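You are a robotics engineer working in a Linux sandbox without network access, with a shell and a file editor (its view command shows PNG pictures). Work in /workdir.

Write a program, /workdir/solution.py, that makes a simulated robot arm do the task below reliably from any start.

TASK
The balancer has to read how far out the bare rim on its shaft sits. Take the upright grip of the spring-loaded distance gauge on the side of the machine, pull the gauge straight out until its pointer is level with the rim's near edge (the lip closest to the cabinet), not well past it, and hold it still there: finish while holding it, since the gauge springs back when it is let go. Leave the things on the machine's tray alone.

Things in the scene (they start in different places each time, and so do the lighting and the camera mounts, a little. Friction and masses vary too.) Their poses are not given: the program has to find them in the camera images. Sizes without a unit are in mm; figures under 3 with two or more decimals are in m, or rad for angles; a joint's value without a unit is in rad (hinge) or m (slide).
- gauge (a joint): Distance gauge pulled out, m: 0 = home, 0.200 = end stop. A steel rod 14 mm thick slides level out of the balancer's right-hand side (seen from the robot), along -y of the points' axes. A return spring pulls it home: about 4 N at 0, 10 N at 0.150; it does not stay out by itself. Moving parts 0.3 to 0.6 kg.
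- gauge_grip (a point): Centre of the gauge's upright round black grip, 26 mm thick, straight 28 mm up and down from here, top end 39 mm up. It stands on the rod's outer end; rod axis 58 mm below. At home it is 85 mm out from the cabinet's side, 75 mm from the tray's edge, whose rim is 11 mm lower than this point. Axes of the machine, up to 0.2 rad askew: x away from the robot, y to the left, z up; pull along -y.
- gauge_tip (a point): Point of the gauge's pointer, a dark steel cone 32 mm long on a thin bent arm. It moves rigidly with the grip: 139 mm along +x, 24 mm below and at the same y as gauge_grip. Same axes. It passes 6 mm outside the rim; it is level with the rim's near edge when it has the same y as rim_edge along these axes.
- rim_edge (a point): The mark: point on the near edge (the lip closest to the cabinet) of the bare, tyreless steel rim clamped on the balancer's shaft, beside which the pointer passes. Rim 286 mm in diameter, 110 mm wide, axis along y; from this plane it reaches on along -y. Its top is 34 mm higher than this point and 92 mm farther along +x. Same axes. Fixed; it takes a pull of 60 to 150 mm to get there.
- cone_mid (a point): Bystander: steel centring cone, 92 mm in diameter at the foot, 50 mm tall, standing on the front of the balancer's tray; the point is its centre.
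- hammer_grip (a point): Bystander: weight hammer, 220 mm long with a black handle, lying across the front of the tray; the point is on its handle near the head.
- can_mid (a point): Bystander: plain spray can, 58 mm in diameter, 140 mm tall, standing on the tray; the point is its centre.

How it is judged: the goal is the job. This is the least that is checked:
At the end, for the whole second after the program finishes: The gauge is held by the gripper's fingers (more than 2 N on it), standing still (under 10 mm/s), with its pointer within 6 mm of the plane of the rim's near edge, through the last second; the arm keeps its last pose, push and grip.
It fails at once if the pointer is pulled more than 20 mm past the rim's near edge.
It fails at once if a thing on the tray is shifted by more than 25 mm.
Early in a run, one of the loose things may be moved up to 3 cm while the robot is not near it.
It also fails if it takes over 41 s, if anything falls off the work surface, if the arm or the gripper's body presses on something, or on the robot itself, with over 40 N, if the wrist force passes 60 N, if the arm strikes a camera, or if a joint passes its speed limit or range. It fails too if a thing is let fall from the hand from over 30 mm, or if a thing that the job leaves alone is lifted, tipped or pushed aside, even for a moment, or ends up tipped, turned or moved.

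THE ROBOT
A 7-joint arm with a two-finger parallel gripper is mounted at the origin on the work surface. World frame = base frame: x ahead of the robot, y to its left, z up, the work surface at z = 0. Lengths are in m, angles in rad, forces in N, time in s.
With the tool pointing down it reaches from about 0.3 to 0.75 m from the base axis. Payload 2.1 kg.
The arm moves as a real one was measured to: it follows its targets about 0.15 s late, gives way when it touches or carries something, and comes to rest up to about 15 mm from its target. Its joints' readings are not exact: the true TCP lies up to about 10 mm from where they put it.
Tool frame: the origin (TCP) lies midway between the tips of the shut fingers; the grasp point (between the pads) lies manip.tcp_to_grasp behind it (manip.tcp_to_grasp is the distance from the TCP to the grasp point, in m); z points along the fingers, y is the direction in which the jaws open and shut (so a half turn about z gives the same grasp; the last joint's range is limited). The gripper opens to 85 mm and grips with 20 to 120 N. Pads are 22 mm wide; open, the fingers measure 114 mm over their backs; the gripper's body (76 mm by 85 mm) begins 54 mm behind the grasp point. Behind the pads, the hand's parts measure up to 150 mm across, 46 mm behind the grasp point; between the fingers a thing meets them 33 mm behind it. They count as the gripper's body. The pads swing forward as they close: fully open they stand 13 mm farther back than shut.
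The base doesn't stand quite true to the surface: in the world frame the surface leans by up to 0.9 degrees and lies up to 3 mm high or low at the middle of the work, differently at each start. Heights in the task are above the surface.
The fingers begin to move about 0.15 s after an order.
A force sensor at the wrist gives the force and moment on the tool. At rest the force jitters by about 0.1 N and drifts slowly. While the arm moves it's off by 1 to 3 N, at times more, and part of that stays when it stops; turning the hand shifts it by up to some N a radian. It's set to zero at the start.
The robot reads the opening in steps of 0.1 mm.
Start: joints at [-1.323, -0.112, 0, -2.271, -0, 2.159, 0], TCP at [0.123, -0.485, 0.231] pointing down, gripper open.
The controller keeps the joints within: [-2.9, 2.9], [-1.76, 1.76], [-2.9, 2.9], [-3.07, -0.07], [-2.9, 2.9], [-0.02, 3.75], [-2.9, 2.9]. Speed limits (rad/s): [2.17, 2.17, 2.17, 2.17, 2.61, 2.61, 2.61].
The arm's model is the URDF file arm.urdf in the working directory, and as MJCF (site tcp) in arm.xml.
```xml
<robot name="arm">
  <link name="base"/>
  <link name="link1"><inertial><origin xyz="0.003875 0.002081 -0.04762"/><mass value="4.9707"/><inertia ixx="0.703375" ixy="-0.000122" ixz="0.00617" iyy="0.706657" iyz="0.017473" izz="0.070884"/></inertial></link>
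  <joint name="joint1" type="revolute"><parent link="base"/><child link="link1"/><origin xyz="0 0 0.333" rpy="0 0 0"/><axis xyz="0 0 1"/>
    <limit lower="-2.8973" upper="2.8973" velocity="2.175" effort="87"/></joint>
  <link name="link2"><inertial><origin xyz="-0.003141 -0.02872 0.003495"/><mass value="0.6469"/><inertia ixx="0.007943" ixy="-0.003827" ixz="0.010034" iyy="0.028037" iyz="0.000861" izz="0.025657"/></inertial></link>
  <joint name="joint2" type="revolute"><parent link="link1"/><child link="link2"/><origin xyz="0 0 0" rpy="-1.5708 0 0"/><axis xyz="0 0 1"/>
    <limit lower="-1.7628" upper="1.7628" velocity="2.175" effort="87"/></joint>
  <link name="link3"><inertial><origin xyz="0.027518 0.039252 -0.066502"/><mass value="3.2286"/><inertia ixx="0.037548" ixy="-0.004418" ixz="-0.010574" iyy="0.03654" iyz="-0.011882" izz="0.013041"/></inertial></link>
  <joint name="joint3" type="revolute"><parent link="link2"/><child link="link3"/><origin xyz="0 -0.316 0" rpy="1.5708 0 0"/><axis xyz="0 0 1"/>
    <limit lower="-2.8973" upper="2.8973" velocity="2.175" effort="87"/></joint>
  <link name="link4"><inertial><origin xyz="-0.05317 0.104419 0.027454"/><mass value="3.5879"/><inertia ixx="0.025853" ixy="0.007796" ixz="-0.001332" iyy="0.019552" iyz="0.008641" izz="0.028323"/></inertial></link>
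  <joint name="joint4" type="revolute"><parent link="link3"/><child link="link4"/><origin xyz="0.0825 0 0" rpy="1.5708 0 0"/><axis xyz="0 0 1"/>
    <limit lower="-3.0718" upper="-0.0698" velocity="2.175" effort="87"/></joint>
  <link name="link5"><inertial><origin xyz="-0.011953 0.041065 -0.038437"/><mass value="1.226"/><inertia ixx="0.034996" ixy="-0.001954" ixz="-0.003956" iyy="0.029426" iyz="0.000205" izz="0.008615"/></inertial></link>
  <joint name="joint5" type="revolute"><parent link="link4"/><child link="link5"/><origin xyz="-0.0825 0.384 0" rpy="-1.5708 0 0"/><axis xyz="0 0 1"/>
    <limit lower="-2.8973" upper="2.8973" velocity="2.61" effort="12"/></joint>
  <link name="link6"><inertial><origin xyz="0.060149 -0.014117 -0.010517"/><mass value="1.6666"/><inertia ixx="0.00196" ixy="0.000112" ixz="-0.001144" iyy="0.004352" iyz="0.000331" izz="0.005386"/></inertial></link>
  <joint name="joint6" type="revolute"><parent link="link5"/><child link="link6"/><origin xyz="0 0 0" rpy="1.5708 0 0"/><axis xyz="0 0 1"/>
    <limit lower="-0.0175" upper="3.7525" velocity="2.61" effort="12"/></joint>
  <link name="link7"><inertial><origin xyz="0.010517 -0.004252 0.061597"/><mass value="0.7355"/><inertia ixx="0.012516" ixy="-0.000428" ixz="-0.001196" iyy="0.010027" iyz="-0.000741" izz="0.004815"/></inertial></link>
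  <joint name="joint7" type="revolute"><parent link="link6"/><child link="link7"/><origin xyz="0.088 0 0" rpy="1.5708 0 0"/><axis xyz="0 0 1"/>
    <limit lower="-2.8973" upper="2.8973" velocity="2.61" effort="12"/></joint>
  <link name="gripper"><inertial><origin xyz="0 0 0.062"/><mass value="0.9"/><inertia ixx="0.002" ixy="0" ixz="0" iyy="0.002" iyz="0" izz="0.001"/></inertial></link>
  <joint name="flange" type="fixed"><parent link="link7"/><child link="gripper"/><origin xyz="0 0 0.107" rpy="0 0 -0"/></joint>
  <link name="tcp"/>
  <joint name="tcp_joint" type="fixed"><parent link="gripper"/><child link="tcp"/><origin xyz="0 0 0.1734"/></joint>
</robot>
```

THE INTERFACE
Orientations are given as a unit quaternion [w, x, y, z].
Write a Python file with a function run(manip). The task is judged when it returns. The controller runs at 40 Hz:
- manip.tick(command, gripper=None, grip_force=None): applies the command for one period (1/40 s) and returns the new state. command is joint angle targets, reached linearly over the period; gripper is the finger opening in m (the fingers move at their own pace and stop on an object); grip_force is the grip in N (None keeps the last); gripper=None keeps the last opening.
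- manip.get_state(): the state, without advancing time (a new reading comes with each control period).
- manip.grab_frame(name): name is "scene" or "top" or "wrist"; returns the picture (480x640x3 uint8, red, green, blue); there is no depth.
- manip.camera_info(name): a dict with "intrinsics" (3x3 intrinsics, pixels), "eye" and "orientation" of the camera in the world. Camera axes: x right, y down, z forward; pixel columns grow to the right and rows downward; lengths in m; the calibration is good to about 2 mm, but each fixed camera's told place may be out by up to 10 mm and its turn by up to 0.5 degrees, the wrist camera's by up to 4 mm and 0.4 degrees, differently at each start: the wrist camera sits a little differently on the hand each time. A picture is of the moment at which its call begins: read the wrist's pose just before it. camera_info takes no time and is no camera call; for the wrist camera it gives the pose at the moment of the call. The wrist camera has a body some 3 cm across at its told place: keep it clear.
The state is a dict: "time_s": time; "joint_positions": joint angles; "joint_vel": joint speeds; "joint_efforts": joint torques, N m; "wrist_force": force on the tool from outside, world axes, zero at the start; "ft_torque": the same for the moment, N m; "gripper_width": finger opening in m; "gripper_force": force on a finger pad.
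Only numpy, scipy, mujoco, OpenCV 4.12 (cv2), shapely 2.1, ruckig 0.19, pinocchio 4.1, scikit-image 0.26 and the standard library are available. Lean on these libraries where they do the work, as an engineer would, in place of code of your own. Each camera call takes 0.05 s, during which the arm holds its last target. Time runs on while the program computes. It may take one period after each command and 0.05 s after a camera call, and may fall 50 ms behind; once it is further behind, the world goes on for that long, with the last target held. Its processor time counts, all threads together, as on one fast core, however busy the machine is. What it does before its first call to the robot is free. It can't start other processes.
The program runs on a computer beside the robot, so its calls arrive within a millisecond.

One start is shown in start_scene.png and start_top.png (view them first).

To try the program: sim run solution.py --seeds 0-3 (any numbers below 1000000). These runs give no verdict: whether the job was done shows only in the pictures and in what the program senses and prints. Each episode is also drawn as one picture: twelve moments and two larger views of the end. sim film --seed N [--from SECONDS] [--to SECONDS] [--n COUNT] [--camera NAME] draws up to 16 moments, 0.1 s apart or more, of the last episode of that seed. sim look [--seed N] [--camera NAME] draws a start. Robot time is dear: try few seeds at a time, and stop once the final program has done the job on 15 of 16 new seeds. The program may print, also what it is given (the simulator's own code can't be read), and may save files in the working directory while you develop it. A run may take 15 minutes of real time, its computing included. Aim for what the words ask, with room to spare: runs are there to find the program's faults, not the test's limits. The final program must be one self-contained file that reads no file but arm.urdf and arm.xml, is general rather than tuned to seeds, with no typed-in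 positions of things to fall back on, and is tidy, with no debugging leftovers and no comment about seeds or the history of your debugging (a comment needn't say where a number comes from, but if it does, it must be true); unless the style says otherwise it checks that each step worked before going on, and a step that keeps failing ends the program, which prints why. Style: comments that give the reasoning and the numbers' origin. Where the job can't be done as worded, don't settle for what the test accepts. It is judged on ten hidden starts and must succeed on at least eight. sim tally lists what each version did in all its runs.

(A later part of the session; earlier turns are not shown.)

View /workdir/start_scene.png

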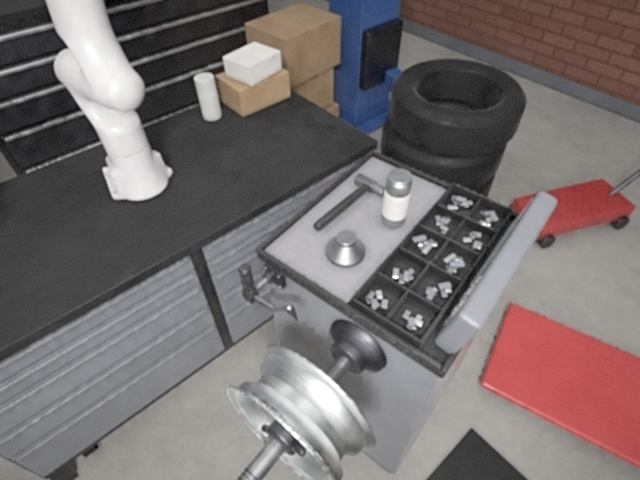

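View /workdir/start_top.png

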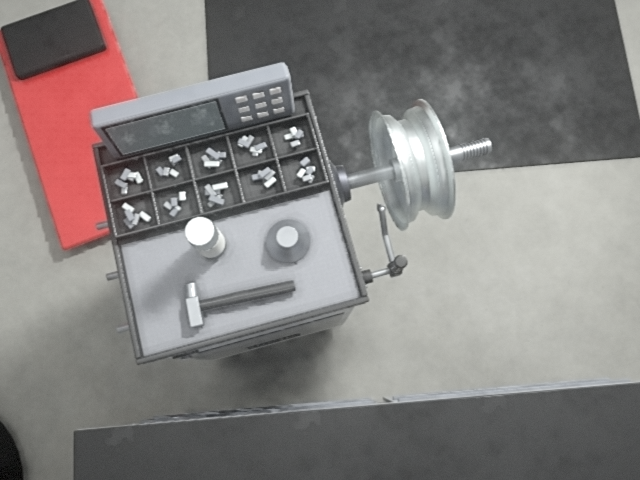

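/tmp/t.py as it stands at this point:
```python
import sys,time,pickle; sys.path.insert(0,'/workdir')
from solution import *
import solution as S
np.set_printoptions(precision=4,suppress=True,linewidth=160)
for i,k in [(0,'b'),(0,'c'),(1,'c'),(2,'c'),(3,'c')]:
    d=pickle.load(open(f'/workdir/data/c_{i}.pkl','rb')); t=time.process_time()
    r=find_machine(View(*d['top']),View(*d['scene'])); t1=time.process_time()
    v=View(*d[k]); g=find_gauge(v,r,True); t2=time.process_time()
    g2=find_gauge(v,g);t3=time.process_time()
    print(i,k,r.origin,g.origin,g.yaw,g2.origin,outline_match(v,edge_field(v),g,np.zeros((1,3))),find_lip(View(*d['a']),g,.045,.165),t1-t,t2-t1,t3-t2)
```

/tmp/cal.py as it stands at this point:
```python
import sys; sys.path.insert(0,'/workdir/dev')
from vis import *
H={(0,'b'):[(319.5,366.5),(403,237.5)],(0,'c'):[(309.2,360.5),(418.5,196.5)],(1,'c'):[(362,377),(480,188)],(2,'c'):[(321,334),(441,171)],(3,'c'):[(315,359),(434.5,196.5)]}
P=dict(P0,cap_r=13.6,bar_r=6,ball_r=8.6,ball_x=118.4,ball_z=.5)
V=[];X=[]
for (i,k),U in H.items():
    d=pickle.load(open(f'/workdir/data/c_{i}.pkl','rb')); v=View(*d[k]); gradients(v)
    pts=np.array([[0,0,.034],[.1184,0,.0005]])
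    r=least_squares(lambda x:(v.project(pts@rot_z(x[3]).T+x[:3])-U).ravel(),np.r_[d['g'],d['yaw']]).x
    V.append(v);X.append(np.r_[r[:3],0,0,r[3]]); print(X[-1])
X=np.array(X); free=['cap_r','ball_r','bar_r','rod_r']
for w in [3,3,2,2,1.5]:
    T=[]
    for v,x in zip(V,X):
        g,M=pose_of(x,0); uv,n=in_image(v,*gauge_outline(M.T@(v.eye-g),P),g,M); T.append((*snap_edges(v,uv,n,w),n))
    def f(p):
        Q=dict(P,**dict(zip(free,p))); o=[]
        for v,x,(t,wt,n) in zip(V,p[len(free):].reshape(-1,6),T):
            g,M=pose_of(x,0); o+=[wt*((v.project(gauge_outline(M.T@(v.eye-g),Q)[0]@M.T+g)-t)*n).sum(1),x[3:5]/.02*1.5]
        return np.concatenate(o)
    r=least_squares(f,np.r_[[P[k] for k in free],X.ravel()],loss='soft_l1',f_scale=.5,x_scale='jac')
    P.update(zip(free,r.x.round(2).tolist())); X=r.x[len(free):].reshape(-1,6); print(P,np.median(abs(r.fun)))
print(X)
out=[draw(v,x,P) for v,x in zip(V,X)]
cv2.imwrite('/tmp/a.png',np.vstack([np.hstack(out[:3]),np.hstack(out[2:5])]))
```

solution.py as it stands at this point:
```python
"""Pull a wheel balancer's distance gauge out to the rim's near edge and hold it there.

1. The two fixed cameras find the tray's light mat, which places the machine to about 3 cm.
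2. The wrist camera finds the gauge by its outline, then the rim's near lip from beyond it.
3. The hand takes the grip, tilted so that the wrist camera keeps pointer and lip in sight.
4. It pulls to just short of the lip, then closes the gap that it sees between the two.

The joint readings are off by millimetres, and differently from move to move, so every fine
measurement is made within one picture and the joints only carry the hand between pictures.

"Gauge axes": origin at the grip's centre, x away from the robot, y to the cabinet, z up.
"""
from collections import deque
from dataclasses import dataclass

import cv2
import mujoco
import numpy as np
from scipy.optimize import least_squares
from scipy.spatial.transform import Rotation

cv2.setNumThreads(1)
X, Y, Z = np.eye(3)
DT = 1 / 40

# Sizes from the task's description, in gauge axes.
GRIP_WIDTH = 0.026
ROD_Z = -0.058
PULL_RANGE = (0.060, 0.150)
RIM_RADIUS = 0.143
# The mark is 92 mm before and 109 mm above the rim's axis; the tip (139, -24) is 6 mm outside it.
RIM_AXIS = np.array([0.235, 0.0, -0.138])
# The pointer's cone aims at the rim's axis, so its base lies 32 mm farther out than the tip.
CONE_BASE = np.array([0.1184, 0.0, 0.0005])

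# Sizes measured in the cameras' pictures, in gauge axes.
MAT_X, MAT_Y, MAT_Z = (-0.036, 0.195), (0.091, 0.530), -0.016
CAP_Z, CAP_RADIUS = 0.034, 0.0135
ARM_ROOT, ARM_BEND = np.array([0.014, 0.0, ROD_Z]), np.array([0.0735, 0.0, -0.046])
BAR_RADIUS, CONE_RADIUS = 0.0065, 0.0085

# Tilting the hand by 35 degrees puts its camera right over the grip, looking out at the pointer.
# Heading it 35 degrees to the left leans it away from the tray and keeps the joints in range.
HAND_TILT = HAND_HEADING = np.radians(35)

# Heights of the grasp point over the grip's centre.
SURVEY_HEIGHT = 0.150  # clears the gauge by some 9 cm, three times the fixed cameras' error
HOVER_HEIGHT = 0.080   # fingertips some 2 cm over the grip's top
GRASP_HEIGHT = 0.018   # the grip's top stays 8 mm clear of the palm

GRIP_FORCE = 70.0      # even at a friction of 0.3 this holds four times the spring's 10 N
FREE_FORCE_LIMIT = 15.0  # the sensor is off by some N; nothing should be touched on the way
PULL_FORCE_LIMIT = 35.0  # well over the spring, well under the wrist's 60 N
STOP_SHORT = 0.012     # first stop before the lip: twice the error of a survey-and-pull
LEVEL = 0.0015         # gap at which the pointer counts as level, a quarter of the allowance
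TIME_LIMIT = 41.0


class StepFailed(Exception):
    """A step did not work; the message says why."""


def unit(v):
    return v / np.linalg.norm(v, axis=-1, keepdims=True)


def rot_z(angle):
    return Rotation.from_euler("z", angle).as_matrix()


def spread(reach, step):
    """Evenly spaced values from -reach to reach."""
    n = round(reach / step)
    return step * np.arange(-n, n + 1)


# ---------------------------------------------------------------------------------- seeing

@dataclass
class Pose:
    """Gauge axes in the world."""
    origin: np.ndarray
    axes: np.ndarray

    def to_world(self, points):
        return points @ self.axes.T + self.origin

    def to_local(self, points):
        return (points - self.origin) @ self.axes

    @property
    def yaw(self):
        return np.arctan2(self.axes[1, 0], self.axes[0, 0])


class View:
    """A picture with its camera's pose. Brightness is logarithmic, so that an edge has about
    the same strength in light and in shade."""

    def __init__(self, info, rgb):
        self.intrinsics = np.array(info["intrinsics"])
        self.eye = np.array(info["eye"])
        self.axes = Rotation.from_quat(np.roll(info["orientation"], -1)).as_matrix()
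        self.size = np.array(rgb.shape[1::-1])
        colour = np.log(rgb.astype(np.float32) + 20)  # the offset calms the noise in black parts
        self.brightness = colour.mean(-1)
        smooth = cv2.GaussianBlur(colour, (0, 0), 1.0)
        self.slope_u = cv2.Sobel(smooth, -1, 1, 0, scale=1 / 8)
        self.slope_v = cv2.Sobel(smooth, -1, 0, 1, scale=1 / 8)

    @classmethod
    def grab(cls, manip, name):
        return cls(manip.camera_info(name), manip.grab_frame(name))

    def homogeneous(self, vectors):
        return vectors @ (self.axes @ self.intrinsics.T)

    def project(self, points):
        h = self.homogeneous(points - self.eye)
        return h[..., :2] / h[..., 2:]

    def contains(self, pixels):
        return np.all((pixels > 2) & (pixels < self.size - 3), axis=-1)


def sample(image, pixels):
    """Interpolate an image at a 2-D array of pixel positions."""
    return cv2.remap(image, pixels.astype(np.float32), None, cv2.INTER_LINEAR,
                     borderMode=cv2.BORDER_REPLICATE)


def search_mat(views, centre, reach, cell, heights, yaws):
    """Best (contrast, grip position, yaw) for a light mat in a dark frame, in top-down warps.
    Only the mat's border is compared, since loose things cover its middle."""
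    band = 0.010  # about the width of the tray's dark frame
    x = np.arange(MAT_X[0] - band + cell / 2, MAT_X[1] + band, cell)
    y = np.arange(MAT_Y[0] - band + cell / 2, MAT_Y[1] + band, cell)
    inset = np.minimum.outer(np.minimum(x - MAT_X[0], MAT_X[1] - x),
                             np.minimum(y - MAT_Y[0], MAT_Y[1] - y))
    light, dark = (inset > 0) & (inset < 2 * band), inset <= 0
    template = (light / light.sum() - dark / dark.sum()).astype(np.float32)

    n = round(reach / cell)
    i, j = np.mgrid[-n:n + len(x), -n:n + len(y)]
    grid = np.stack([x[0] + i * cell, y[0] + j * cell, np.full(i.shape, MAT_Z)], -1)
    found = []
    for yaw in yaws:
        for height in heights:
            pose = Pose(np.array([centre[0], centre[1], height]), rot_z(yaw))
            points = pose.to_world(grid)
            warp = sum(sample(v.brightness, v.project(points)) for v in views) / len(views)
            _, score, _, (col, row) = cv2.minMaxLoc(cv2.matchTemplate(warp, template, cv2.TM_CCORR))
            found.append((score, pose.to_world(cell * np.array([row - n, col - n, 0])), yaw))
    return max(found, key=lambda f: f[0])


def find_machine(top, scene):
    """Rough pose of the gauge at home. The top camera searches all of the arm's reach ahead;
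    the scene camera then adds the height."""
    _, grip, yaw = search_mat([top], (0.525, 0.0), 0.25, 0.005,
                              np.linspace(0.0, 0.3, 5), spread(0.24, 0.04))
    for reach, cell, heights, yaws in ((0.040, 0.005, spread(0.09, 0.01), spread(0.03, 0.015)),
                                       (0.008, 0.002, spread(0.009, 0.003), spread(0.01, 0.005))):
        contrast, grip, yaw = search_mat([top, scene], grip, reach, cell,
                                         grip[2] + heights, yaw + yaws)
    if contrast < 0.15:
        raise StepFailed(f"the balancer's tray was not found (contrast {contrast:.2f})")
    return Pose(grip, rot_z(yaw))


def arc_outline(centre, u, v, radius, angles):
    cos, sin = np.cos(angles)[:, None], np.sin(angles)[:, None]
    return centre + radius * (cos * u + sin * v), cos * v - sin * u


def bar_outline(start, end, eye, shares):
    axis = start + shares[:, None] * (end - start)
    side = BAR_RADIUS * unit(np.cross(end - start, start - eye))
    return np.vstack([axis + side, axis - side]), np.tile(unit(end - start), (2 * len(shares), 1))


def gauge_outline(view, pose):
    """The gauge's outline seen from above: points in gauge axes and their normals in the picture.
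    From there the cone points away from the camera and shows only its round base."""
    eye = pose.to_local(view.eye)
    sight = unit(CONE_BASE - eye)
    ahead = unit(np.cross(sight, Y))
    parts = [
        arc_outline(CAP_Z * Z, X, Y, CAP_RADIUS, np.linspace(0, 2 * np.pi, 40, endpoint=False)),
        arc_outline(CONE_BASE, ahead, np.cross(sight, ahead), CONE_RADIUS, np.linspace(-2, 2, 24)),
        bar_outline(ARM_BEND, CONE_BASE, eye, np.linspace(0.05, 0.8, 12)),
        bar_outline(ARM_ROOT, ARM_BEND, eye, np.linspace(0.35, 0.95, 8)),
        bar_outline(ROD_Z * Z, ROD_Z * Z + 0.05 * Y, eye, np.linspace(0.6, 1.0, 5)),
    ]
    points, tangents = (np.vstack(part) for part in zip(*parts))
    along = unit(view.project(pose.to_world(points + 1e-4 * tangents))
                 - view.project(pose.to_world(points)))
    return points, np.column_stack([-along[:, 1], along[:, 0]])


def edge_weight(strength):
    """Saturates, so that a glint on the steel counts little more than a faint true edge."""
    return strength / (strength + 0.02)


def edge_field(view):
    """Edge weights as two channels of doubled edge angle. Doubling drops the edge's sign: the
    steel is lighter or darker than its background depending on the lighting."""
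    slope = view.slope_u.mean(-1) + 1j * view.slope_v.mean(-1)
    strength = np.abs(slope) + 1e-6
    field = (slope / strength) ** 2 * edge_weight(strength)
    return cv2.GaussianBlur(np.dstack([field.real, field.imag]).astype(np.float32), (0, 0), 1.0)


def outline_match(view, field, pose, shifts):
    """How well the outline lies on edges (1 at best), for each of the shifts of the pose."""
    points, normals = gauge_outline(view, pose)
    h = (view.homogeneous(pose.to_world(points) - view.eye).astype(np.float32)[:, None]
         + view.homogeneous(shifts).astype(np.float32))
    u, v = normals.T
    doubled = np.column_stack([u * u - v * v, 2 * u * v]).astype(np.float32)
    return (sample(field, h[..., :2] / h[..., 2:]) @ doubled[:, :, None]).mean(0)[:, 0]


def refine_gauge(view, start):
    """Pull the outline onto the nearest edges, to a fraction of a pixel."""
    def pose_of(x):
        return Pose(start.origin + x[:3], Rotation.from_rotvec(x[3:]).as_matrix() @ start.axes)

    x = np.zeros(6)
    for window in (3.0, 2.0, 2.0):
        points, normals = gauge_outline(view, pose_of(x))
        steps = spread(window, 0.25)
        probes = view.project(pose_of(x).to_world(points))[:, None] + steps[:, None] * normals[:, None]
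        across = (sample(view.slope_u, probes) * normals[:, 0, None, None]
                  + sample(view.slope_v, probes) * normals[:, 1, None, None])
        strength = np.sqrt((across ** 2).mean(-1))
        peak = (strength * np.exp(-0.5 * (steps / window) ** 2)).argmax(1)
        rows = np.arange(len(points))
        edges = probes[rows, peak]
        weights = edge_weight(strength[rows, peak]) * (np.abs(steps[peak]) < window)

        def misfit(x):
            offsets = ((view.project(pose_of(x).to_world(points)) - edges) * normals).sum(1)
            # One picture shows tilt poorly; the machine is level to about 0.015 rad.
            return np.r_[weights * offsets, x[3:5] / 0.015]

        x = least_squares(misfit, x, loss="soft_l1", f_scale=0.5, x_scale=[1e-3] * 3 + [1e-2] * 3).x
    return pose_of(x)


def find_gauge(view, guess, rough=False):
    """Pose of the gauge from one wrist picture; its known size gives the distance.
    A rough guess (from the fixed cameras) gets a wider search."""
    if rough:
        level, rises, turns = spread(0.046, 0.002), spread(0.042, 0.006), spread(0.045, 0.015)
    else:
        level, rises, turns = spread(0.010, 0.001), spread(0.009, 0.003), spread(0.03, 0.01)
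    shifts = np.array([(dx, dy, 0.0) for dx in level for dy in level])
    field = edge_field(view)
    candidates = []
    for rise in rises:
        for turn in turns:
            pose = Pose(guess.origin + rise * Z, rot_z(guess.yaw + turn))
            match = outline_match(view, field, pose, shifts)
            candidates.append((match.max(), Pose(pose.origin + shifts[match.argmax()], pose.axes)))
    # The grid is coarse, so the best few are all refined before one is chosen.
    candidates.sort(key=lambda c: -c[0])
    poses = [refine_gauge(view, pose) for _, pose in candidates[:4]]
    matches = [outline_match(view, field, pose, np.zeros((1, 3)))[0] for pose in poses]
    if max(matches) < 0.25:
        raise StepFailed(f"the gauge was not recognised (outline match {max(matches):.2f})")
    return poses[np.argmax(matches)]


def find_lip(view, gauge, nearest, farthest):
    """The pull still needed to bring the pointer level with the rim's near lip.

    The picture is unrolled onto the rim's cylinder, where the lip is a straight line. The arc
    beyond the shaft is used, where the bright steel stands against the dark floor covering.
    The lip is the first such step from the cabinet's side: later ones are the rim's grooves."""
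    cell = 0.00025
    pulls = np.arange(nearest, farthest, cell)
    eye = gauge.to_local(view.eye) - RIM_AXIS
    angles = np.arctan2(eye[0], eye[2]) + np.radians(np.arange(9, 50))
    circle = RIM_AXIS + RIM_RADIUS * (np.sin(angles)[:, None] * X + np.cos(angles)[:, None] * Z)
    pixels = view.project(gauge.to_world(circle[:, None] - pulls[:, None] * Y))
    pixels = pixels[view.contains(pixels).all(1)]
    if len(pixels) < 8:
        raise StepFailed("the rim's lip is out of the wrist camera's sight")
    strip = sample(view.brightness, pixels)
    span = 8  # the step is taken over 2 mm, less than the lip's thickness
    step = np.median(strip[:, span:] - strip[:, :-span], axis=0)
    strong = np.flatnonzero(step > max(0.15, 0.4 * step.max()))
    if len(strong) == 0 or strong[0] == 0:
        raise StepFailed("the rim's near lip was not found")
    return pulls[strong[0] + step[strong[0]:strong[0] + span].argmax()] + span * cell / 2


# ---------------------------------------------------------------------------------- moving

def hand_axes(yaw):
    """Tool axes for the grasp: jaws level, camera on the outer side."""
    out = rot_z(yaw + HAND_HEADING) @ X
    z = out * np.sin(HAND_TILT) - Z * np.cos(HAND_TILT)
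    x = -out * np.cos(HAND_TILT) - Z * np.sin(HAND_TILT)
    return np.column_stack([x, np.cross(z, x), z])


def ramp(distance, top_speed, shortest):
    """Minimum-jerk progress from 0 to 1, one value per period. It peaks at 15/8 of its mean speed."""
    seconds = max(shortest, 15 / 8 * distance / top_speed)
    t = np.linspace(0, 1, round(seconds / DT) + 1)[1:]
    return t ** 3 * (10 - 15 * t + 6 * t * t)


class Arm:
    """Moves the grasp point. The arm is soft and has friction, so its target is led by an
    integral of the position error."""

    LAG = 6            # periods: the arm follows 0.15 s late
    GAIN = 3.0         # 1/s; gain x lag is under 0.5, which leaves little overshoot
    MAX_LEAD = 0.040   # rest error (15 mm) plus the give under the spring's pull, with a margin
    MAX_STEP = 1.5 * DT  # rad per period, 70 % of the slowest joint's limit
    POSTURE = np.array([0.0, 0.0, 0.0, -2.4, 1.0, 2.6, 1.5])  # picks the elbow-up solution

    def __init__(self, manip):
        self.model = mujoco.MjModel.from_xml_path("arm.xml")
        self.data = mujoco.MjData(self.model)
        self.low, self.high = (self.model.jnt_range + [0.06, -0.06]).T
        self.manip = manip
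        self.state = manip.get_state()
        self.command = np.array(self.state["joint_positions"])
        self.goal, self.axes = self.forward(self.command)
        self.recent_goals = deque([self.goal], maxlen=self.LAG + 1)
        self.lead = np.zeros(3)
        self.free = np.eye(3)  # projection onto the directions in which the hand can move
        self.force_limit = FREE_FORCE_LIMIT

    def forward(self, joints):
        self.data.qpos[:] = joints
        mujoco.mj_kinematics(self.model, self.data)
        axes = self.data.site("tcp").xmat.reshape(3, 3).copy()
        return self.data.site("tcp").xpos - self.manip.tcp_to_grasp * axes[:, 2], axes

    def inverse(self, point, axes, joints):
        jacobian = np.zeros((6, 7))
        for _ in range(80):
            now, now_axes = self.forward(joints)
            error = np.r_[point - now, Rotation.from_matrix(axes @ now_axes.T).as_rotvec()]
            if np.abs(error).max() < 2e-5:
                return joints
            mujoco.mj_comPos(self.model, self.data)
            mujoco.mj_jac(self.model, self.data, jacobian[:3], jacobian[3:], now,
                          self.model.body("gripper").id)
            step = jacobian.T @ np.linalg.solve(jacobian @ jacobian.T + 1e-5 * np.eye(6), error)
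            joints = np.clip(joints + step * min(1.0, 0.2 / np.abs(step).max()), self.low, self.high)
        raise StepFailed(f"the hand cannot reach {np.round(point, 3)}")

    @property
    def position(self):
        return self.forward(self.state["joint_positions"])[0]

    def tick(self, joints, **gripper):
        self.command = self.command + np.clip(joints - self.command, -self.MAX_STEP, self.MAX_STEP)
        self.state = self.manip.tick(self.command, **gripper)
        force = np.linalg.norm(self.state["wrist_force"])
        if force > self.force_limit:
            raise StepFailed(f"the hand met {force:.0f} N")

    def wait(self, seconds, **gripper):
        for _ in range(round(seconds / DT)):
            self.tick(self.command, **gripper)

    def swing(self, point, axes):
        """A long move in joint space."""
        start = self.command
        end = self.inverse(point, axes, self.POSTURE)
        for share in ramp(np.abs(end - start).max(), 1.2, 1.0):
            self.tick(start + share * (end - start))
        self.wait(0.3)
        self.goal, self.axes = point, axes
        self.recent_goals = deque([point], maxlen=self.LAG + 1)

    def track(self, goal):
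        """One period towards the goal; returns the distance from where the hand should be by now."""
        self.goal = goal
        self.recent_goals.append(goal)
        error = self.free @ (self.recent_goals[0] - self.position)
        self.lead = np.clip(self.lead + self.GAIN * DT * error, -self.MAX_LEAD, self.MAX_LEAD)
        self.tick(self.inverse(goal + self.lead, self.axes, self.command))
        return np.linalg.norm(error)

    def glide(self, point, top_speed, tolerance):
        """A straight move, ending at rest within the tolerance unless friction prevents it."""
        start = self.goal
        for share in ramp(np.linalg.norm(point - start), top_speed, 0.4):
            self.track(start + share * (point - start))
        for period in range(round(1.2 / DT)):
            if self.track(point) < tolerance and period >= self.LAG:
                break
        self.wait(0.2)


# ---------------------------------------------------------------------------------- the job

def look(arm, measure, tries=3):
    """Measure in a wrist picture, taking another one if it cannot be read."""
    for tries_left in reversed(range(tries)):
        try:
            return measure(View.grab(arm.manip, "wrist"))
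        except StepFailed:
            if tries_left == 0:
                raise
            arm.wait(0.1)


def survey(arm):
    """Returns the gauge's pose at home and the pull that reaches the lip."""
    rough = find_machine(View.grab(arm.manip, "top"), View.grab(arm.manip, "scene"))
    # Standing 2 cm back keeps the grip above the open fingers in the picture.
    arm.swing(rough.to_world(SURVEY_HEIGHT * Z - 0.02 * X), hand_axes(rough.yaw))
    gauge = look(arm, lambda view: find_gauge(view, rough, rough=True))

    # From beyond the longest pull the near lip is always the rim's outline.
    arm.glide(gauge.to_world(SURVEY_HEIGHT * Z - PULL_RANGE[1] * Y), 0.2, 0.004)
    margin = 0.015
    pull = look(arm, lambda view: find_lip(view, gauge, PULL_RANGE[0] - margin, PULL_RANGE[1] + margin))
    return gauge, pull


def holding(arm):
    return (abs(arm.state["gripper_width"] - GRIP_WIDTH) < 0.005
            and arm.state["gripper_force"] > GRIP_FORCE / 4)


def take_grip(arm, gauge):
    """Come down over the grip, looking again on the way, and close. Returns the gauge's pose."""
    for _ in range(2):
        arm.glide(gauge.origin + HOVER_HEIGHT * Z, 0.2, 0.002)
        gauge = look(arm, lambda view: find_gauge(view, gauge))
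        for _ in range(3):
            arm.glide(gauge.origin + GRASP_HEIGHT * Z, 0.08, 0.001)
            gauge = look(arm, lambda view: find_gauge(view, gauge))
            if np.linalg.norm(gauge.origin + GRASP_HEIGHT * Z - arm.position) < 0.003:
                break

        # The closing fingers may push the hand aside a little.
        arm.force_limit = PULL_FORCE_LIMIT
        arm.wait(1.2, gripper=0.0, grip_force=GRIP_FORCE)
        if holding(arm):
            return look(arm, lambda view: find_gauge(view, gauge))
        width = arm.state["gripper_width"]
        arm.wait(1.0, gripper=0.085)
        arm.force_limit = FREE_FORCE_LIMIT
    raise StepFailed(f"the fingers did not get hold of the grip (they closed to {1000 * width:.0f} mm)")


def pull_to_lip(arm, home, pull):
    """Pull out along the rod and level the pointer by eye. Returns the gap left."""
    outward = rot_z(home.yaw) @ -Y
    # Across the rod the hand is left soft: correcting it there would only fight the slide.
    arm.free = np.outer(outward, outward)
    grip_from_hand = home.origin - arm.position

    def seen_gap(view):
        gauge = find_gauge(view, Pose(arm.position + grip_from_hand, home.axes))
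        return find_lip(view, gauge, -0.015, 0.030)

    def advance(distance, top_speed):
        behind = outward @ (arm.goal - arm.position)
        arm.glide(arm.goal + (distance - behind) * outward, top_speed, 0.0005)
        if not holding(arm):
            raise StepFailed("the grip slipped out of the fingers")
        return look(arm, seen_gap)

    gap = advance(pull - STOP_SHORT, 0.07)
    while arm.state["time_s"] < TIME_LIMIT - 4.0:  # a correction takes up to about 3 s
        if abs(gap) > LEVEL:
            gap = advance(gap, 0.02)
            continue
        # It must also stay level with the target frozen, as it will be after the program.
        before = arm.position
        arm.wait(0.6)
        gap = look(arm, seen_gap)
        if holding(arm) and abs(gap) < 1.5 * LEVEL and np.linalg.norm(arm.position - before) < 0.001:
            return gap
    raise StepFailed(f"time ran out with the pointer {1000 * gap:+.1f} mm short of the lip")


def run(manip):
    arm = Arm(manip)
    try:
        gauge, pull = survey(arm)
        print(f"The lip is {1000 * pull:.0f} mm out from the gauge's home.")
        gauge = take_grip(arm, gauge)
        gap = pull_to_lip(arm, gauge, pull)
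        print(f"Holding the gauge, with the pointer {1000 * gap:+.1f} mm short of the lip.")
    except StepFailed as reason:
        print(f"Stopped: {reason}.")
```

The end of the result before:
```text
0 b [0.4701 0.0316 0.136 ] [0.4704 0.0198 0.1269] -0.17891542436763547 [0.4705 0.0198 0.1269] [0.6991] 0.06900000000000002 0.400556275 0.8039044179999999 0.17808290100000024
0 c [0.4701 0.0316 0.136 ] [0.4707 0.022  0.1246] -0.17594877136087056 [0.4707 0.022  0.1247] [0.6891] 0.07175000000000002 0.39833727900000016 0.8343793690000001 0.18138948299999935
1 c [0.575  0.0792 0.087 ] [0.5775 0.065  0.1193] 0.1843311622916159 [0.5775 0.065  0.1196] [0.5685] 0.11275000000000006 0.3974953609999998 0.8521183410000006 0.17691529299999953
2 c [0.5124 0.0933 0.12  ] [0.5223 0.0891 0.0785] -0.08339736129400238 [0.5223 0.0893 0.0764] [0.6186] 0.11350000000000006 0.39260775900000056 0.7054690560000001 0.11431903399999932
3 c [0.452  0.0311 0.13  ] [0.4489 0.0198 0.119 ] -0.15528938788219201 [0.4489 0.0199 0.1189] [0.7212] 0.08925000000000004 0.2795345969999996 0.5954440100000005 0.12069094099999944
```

```bash
cd /workdir; cat > /tmp/t.py <<'E'
import sys,time,pickle; sys.path.insert(0,'/workdir')
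from solution import *
np.set_printoptions(precision=4,suppress=True,linewidth=160)
T={(0,'b'):[0.4705,0.0199,0.1267,-0.1795],(1,'c'):[0.5777,0.0649,0.1219,0.1864],(2,'c'):[0.5206,0.0855,0.1249,-0.0707]}
out=[]
for (i,k),x in T.items():
    d=pickle.load(open(f'/workdir/data/c_{i}.pkl','rb')); v=View(*d[k]); g=refine_gauge(v,Pose(np.array(x[:3]),rot_z(x[3])))
    xs=np.arange(240,-70,-1/3);ys=np.arange(170,-40,-1/3)
    A,B=np.meshgrid(xs*1e-3,ys*1e-3,indexing='ij')
    r=sample(d[k][1][...,::-1].copy(),v.project(g.to_world(np.dstack([A,B,A*0-.011]))))
    for j in range(0,len(ys),30): cv2.line(r,(j,0),(j,10),(0,255,255)); cv2.putText(r,'%d'%round(ys[j]),(j-8,22),0,.33,(0,255,255))
    for j in range(0,len(xs),30): cv2.line(r,(0,j),(10,j),(0,255,255)); cv2.putText(r,'%d'%round(xs[j]),(12,j+4),0,.33,(0,255,255))
    out.append(r); print(g.to_local(v.eye))
cv2.imwrite('/tmp/a.png',np.hstack(out))
out=[]
for i in (1,2):
  d=pickle.load(open(f'/workdir/data/c_{i}.pkl','rb')); x=T[i,'c']; g=Pose(np.array(x[:3]),rot_z(x[3])); row=[]
  for c in ('top','scene'):
    v=View(*d[c]); A,B=np.meshgrid(np.arange(480,-100,-1)*1e-3,np.arange(600,-100,-1)*1e-3,indexing='ij')
    r=sample(d[c][1][...,::-1].copy(),v.project(g.to_world(np.dstack([A,B,A*0-.016]))))
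    cv2.rectangle(r,(600-530,480-195),(600-91,480+36),(0,0,255)); row.append(r)
  out.append(np.hstack(row))
cv2.imwrite('/tmp/b.png',np.vstack(out))
E
python /tmp/t.py
```

View /tmp/a.png

View /tmp/b.png

```text
[-0.0023 -0.0038  0.3254]
[-0.0052  0.0108  0.2134]
[-0.0065 -0.0109  0.2279]
```

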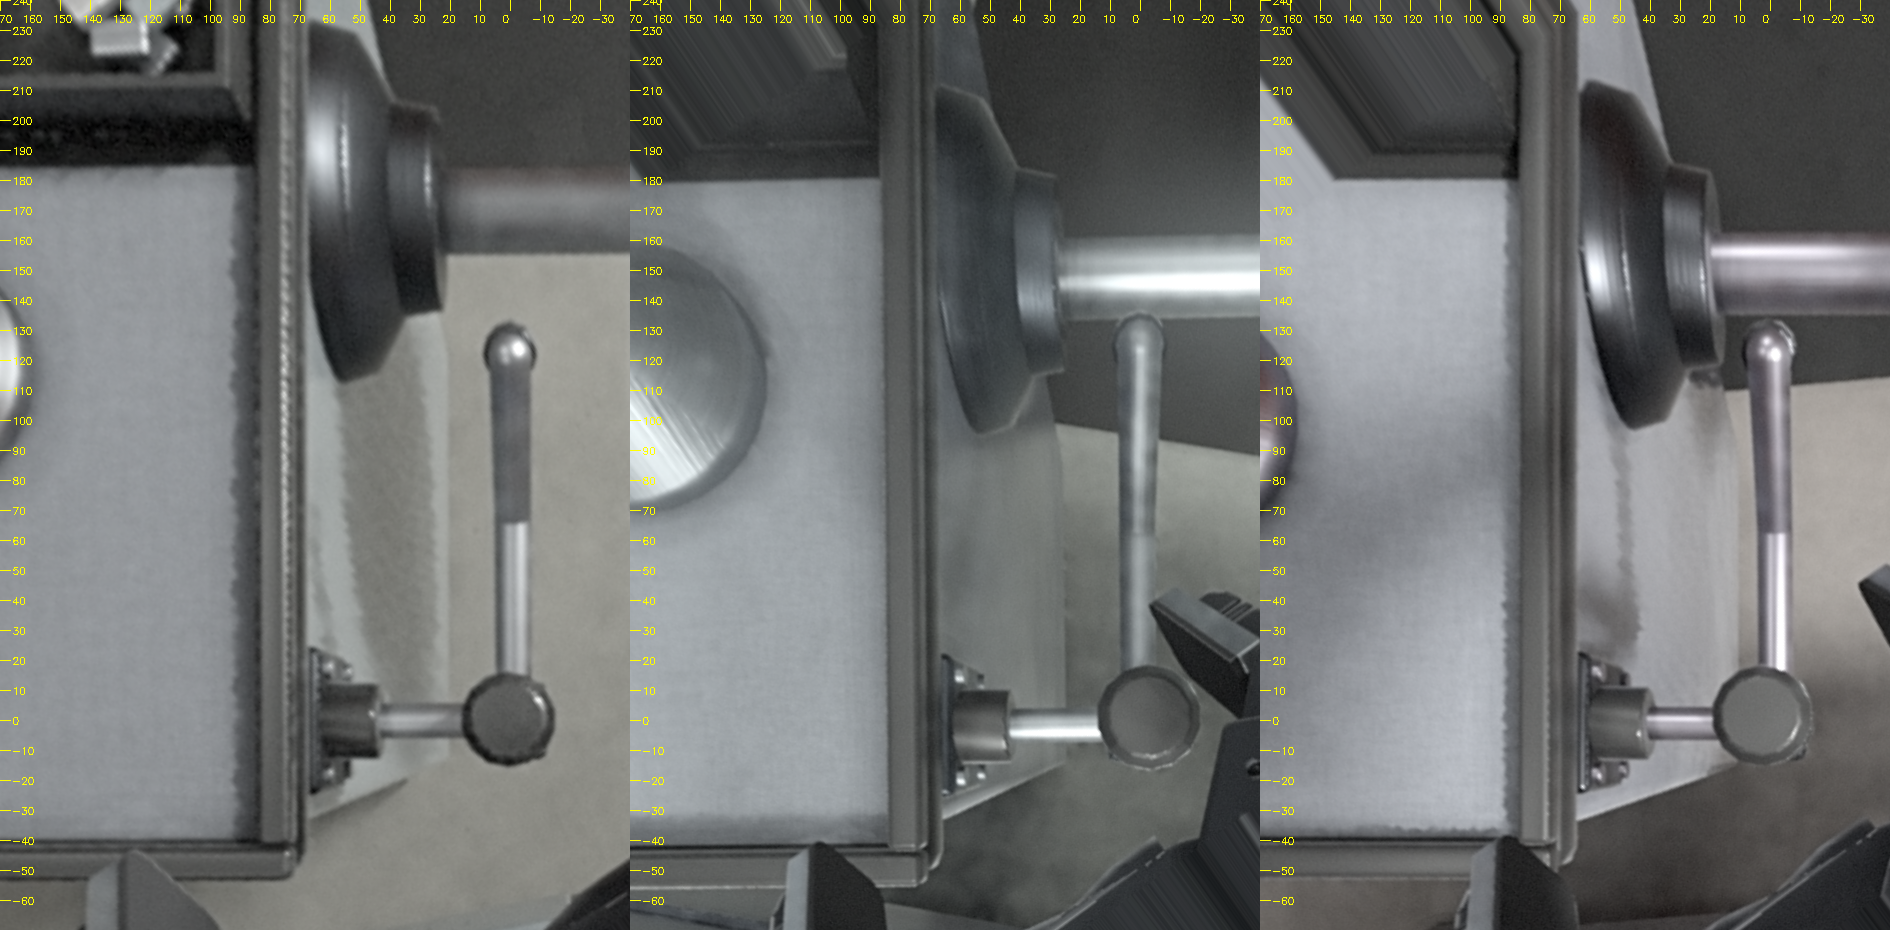

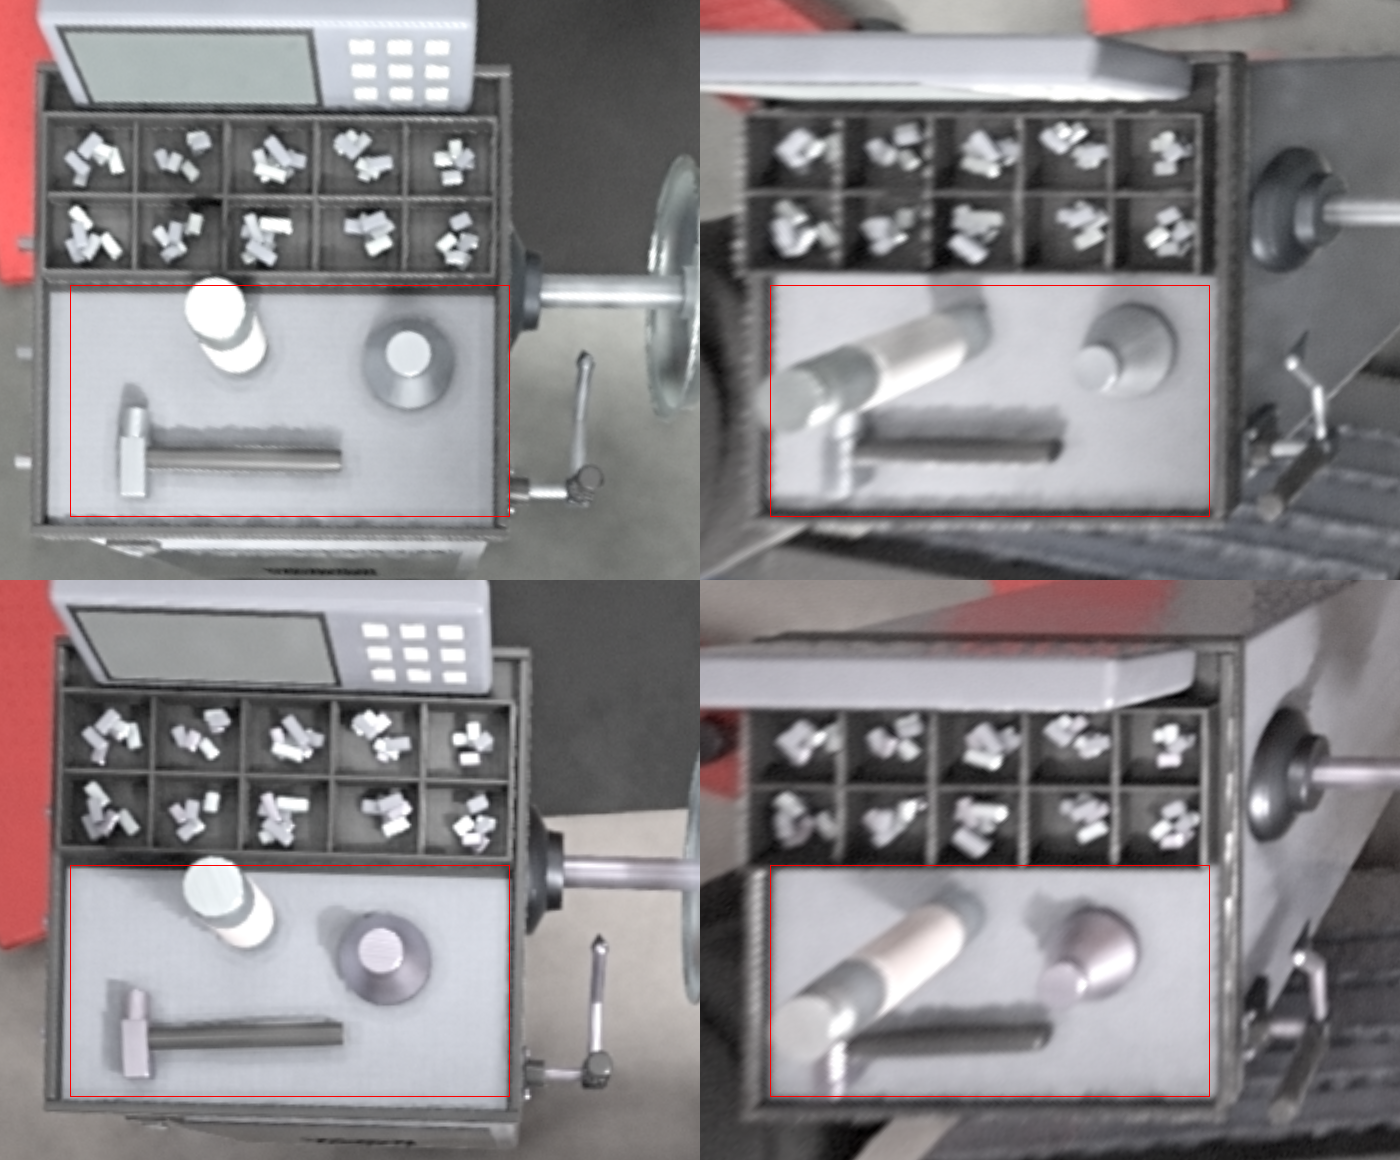

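```bash
cd /workdir; python - <<'E'
s=open('solution.py').read()
s=s.replace('''MAT_X, MAT_Y, MAT_Z = (-0.036, 0.195), (0.091, 0.530), -0.016
''','''MAT_X, MAT_Y, MAT_Z = (-0.038, 0.193), (0.084, 0.530), -0.025  # with the gauge at home
SHAFT_RADIUS = 0.018
''')
s=s.replace('''ROD_Z = -0.058
''','''ROD_Z = -0.058
TRAY_RIM_Z = -0.011
''')
s=s.replace('''def bar_outline(start, end, eye, shares):
    axis = start + shares[:, None] * (end - start)
    side = BAR_RADIUS * unit(np.cross(end - start, start - eye))
    return np.vstack([axis + side, axis - side]), np.tile(unit(end - start), (2 * len(shares), 1))


def gauge_outline(view, pose):
    """The gauge's outline seen from above: points in gauge axes and their normals in the picture.
    From there the cone points away from the camera and shows only its round base."""
''','''def line_outline(start, end, count):
    return np.linspace(start, end, count), np.tile(unit(np.subtract(end, start)), (count, 1))


def bar_outline(start, end, radius, eye, shares):
    axis = start + shares[:, None] * (end - start)
    side = radius * unit(np.cross(end - start, start - eye))
    return np.vstack([axis + side, axis - side]), np.tile(unit(end - start), (2 * len(shares), 1))


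def gauge_outline(view, pose, with_machine=False):
    """The gauge's outline seen from above: points in gauge axes and their normals in the picture.
    From there the cone points away from the camera and shows only its round base. The edges of
    the machine around it, which fit only while the gauge is at home, can be added."""
''')
s=s.replace('''        bar_outline(ARM_BEND, CONE_BASE, eye, np.linspace(0.05, 0.8, 12)),
        bar_outline(ARM_ROOT, ARM_BEND, eye, np.linspace(0.35, 0.95, 8)),
        bar_outline(ROD_Z * Z, ROD_Z * Z + 0.05 * Y, eye, np.linspace(0.6, 1.0, 5)),
    ]
''','''        bar_outline(ARM_BEND, CONE_BASE, BAR_RADIUS, eye, np.linspace(0.05, 0.8, 12)),
        bar_outline(ARM_ROOT, ARM_BEND, BAR_RADIUS, eye, np.linspace(0.35, 0.95, 8)),
        bar_outline(ROD_Z * Z, ROD_Z * Z + 0.05 * Y, BAR_RADIUS, eye, np.linspace(0.6, 1.0, 5)),
    ]
    if with_machine:
        parts += [
            line_outline([0.0, MAT_Y[0], TRAY_RIM_Z], [0.18, MAT_Y[0], TRAY_RIM_Z], 16),
            line_outline([MAT_X[1], 0.10, MAT_Z], [MAT_X[1], 0.16, MAT_Z], 16),
            bar_outline(RIM_AXIS, RIM_AXIS + 0.025 * Y, SHAFT_RADIUS, eye, np.linspace(-1, 1, 10)),
        ]
''')
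s=s.replace('''def outline_match(view, field, pose, shifts):''','''def outline_match(view, field, pose, shifts, with_machine):''')
s=s.replace('''    points, normals = gauge_outline(view, pose)
''','''    points, normals = gauge_outline(view, pose, with_machine)
''')
s=s.replace("outline_match(view, field, pose, shifts)\n","outline_match(view, field, pose, shifts, rough)\n").replace("np.zeros((1, 3)))[0]","np.zeros((1, 3)), rough)[0]")
s=s.replace('''    return cv2.GaussianBlur(np.dstack([field.real, field.imag]).astype(np.float32), (0, 0), 1.0)
''','''    field = np.dstack([field.real, field.imag]).astype(np.float32)
    # An outline is a narrow ridge in this field; the shading of round parts is a broad one.
    return cv2.GaussianBlur(field, (0, 0), 1.0) - 0.7 * cv2.GaussianBlur(field, (0, 0), 4.0)
''')
open('solution.py','w').write(s)
E
cat > /tmp/t.py <<'E'
import sys,time,pickle; sys.path.insert(0,'/workdir')
from solution import *
import solution as S
np.set_printoptions(precision=3,suppress=True,linewidth=200)
shifts=np.array([(a,b,0) for a in spread(.046,.002) for b in spread(.046,.002)])
for i,k in [(0,'b'),(0,'c'),(1,'c'),(2,'c'),(3,'c')]:
    d=pickle.load(open(f'/workdir/data/c_{i}.pkl','rb'))
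    r=find_machine(View(*d['top']),View(*d['scene']))
    print(i,k,r.origin,r.yaw,'top only',search_mat([View(*d['top'])],r.origin,.03,.002,.12+spread(.08,.005),r.yaw+spread(.02,.005)))
    v=View(*d[k]); F=edge_field(v)
    for wm in (False,True):
        print('   ',np.array([max(outline_match(v,F,Pose(np.r_[r.origin[:2],z],rot_z(r.yaw+t)),shifts,wm).max() for t in spread(.045,.015)) for z in .123+spread(.06,.006)]))
    g=find_gauge(v,r,True); print('   ',g.origin,g.yaw,outline_match(v,F,g,np.zeros((1,3)),True),outline_match(v,F,g,np.zeros((1,3)),False))
E
python /tmp/t.py
```

```text
0 b [0.473 0.034 0.143] -0.19 top only (0.5675488114356995, array([0.474, 0.038, 0.13 ]), np.float64(-0.20500000000000002))
    [0.31  0.316 0.324 0.338 0.336 0.332 0.322 0.289 0.332 0.387 0.398 0.412 0.365 0.286 0.269 0.251 0.23  0.215 0.21  0.191 0.186]
    [0.22  0.244 0.256 0.26  0.251 0.254 0.241 0.264 0.267 0.31  0.364 0.382 0.333 0.28  0.257 0.248 0.234 0.202 0.173 0.169 0.156]
    [0.47  0.02  0.127] -0.1789849487859653 [0.416] [0.438]
0 c [0.473 0.034 0.143] -0.19 top only (0.5675488114356995, array([0.474, 0.038, 0.13 ]), np.float64(-0.20500000000000002))
    [0.295 0.285 0.285 0.305 0.304 0.317 0.312 0.296 0.274 0.343 0.396 0.381 0.28  0.22  0.21  0.185 0.165 0.159 0.153 0.155 0.16 ]
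    [0.235 0.196 0.201 0.21  0.232 0.249 0.241 0.233 0.228 0.258 0.348 0.324 0.251 0.229 0.247 0.199 0.155 0.156 0.153 0.155 0.127]
    [0.471 0.022 0.125] -0.1759023435326203 [0.387] [0.417]
1 c [0.571 0.092 0.11 ] 0.16999999999999998 top only (0.4614158868789673, array([0.567, 0.089, 0.12 ]), np.float64(0.16999999999999998))
    [0.223 0.237 0.226 0.2   0.204 0.202 0.203 0.21  0.214 0.233 0.242 0.196 0.156 0.148 0.16  0.14  0.135 0.118 0.103 0.115 0.11 ]
    [0.181 0.19  0.189 0.162 0.161 0.171 0.175 0.18  0.165 0.231 0.244 0.192 0.173 0.158 0.128 0.113 0.107 0.107 0.088 0.079 0.085]
    [0.578 0.065 0.119] 0.18496974417976528 [0.294] [0.309]
2 c [0.514 0.095 0.127] -0.085 top only (0.5413771867752075, array([0.512, 0.097, 0.125]), np.float64(-0.095))
    [0.278 0.288 0.289 0.286 0.261 0.269 0.268 0.263 0.285 0.279 0.26  0.311 0.241 0.207 0.214 0.163 0.166 0.134 0.126 0.129 0.138]
    [0.198 0.211 0.225 0.223 0.203 0.195 0.209 0.22  0.222 0.239 0.276 0.295 0.234 0.204 0.151 0.133 0.124 0.114 0.102 0.101 0.109]
    [0.519 0.085 0.129] -0.06615843029638942 [0.324] [0.32]
3 c [0.454 0.034 0.137] -0.14999999999999997 top only (0.4985496997833252, array([0.449, 0.039, 0.165]), np.float64(-0.16999999999999996))
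    [0.284 0.284 0.284 0.281 0.303 0.307 0.291 0.308 0.339 0.375 0.398 0.283 0.229 0.213 0.199 0.164 0.14  0.151 0.131 0.128 0.126]
    [0.214 0.204 0.218 0.223 0.222 0.235 0.223 0.222 0.252 0.314 0.359 0.272 0.23  0.213 0.214 0.173 0.154 0.133 0.12  0.113 0.11 ]
    [0.449 0.02  0.119] -0.15548095314296972 [0.394] [0.434]
```

```bash
cd /workdir; sed -i 's/candidates\[:4\]/candidates[:6]/; s/max(matches) < 0.25/max(matches) < 0.18/' solution.py
cat > dev/rec.py <<'E'

# ---- development recorder
import pickle as _pk, glob as _gl
_run=run; _fg=find_gauge; _fl=find_lip; _REC={'log':[],'frames':[],'gauge':[],'lip':[]}
class _M:
    def __init__(s,m): s.m=m; s.tcp_to_grasp=m.tcp_to_grasp
    def get_state(s): return s.m.get_state()
    def camera_info(s,n): s.i=s.m.camera_info(n); return s.i
    def grab_frame(s,n):
        st=s.m.get_state(); f=s.m.grab_frame(n); _REC['frames'].append((n,s.i,f,st)); return f
    def tick(s,q,**k):
        st=s.m.tick(q,**k); _REC['log'].append((np.array(q),st)); return st
def find_gauge(view,guess,*a,**k):
    try: g=_fg(view,guess,*a,**k)
    except StepFailed as e:
        _REC['gauge'].append((len(_REC['frames'])-1,guess.origin,guess.axes,None,None)); print('  fail',e); raise
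    st=_REC['frames'][-1][3]
    _REC['gauge'].append((len(_REC['frames'])-1,guess.origin,guess.axes,g.origin,g.axes))
    print('  t%.1f gauge'%st['time_s'],(g.origin*1e3).round(1),'d',((g.origin-guess.origin)*1e3).round(1),'yaw %.3f'%g.yaw,'up',g.axes[:2,2].round(3),'F',st['wrist_force'].round(1),'w %.1f %.0f'%(st['gripper_width']*1e3,st['gripper_force']))
    return g
def find_lip(view,g,*a):
    r=_fl(view,g,*a); _REC['lip'].append((len(_REC['frames'])-1,g.origin,g.axes,a,r)); print('     lip %.1f'%(r*1e3)); return r
def run(manip):
    np.set_printoptions(suppress=True)
    m=_M(manip)
    try:
        _run(m)
        for c in ('wrist','top','scene'): m.camera_info(c); m.grab_frame(c)
    finally:
        n=len(_gl.glob('data/r_*.pkl')); print('rec',n); _pk.dump(_REC,open(f'data/r_{n}.pkl','wb'))
E
cat solution.py dev/rec.py > dev/r.py; sim run dev/r.py --seeds 0
```

```text
seed 0: ran (22.68 s, 1.81 s of it while the program computed)
  peaks (forces smoothed over 0.04 s; joint_speed as a share of its limit): {'wrist_N': 17.69, 'joint_speed': 0.45}
  printed:
      t4.1 gauge [470.3  21.2 127.6] d [ -2.5 -12.9 -15.4] yaw -0.180 up [-0.005 -0.003] F [ 0.8 -1.3  0.6] w 85.3 0
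         lip 71.8
    The lip is 72 mm out from the gauge's home.
      t9.8 gauge [470.7  22.1 125.9] d [ 0.4  0.9 -1.7] yaw -0.175 up [-0.009 -0.005] F [ 0.9 -1.7  0.6] w 85.3 0
      t12.5 gauge [470.2  22.9 123.7] d [-0.6  0.8 -2.2] yaw -0.181 up [-0.004 -0.012] F [ 0.9 -0.9  0.5] w 85.3 0
      t14.5 gauge [470.2  22.9 123.5] d [ 0.1  0.1 -0.2] yaw -0.180 up [-0.005 -0.011] F [ 0.9 -1.3  0.8] w 85.3 0
      t15.8 gauge [470.3  23.1 123.5] d [0.  0.1 0. ] yaw -0.181 up [-0.004 -0.012] F [-2.7 -0.2  4. ] w 24.1 68
      t18.0 gauge [458.1 -35.7 123. ] d [-0.1 -0.2  0.4] yaw -0.176 up [-0.003 -0.005] F [-10.2   7.4   9.8] w 24.1 68
         lip 8.5
      t20.3 gauge [456.3 -44.7 122.4] d [-0.1 -0.2 -0.1] yaw -0.173 up [-0.002 -0.003] F [-10.1   7.5  10.5] w 24.1 68
         lip 0.0
      t21.1 gauge [456.3 -44.6 122.4] d [-0.1 -0.2 -0.2] yaw -0.173 up [-0.002 -0.003] F [-10.1   7.3  10.3] w 24.1 68
         lip 0.0
    Holding the gauge, with the pointer +0.0 mm short of the lip.
    rec 0
seed 0 drawn, picture: /workdir/pics/film_6_0.png
1 run
```

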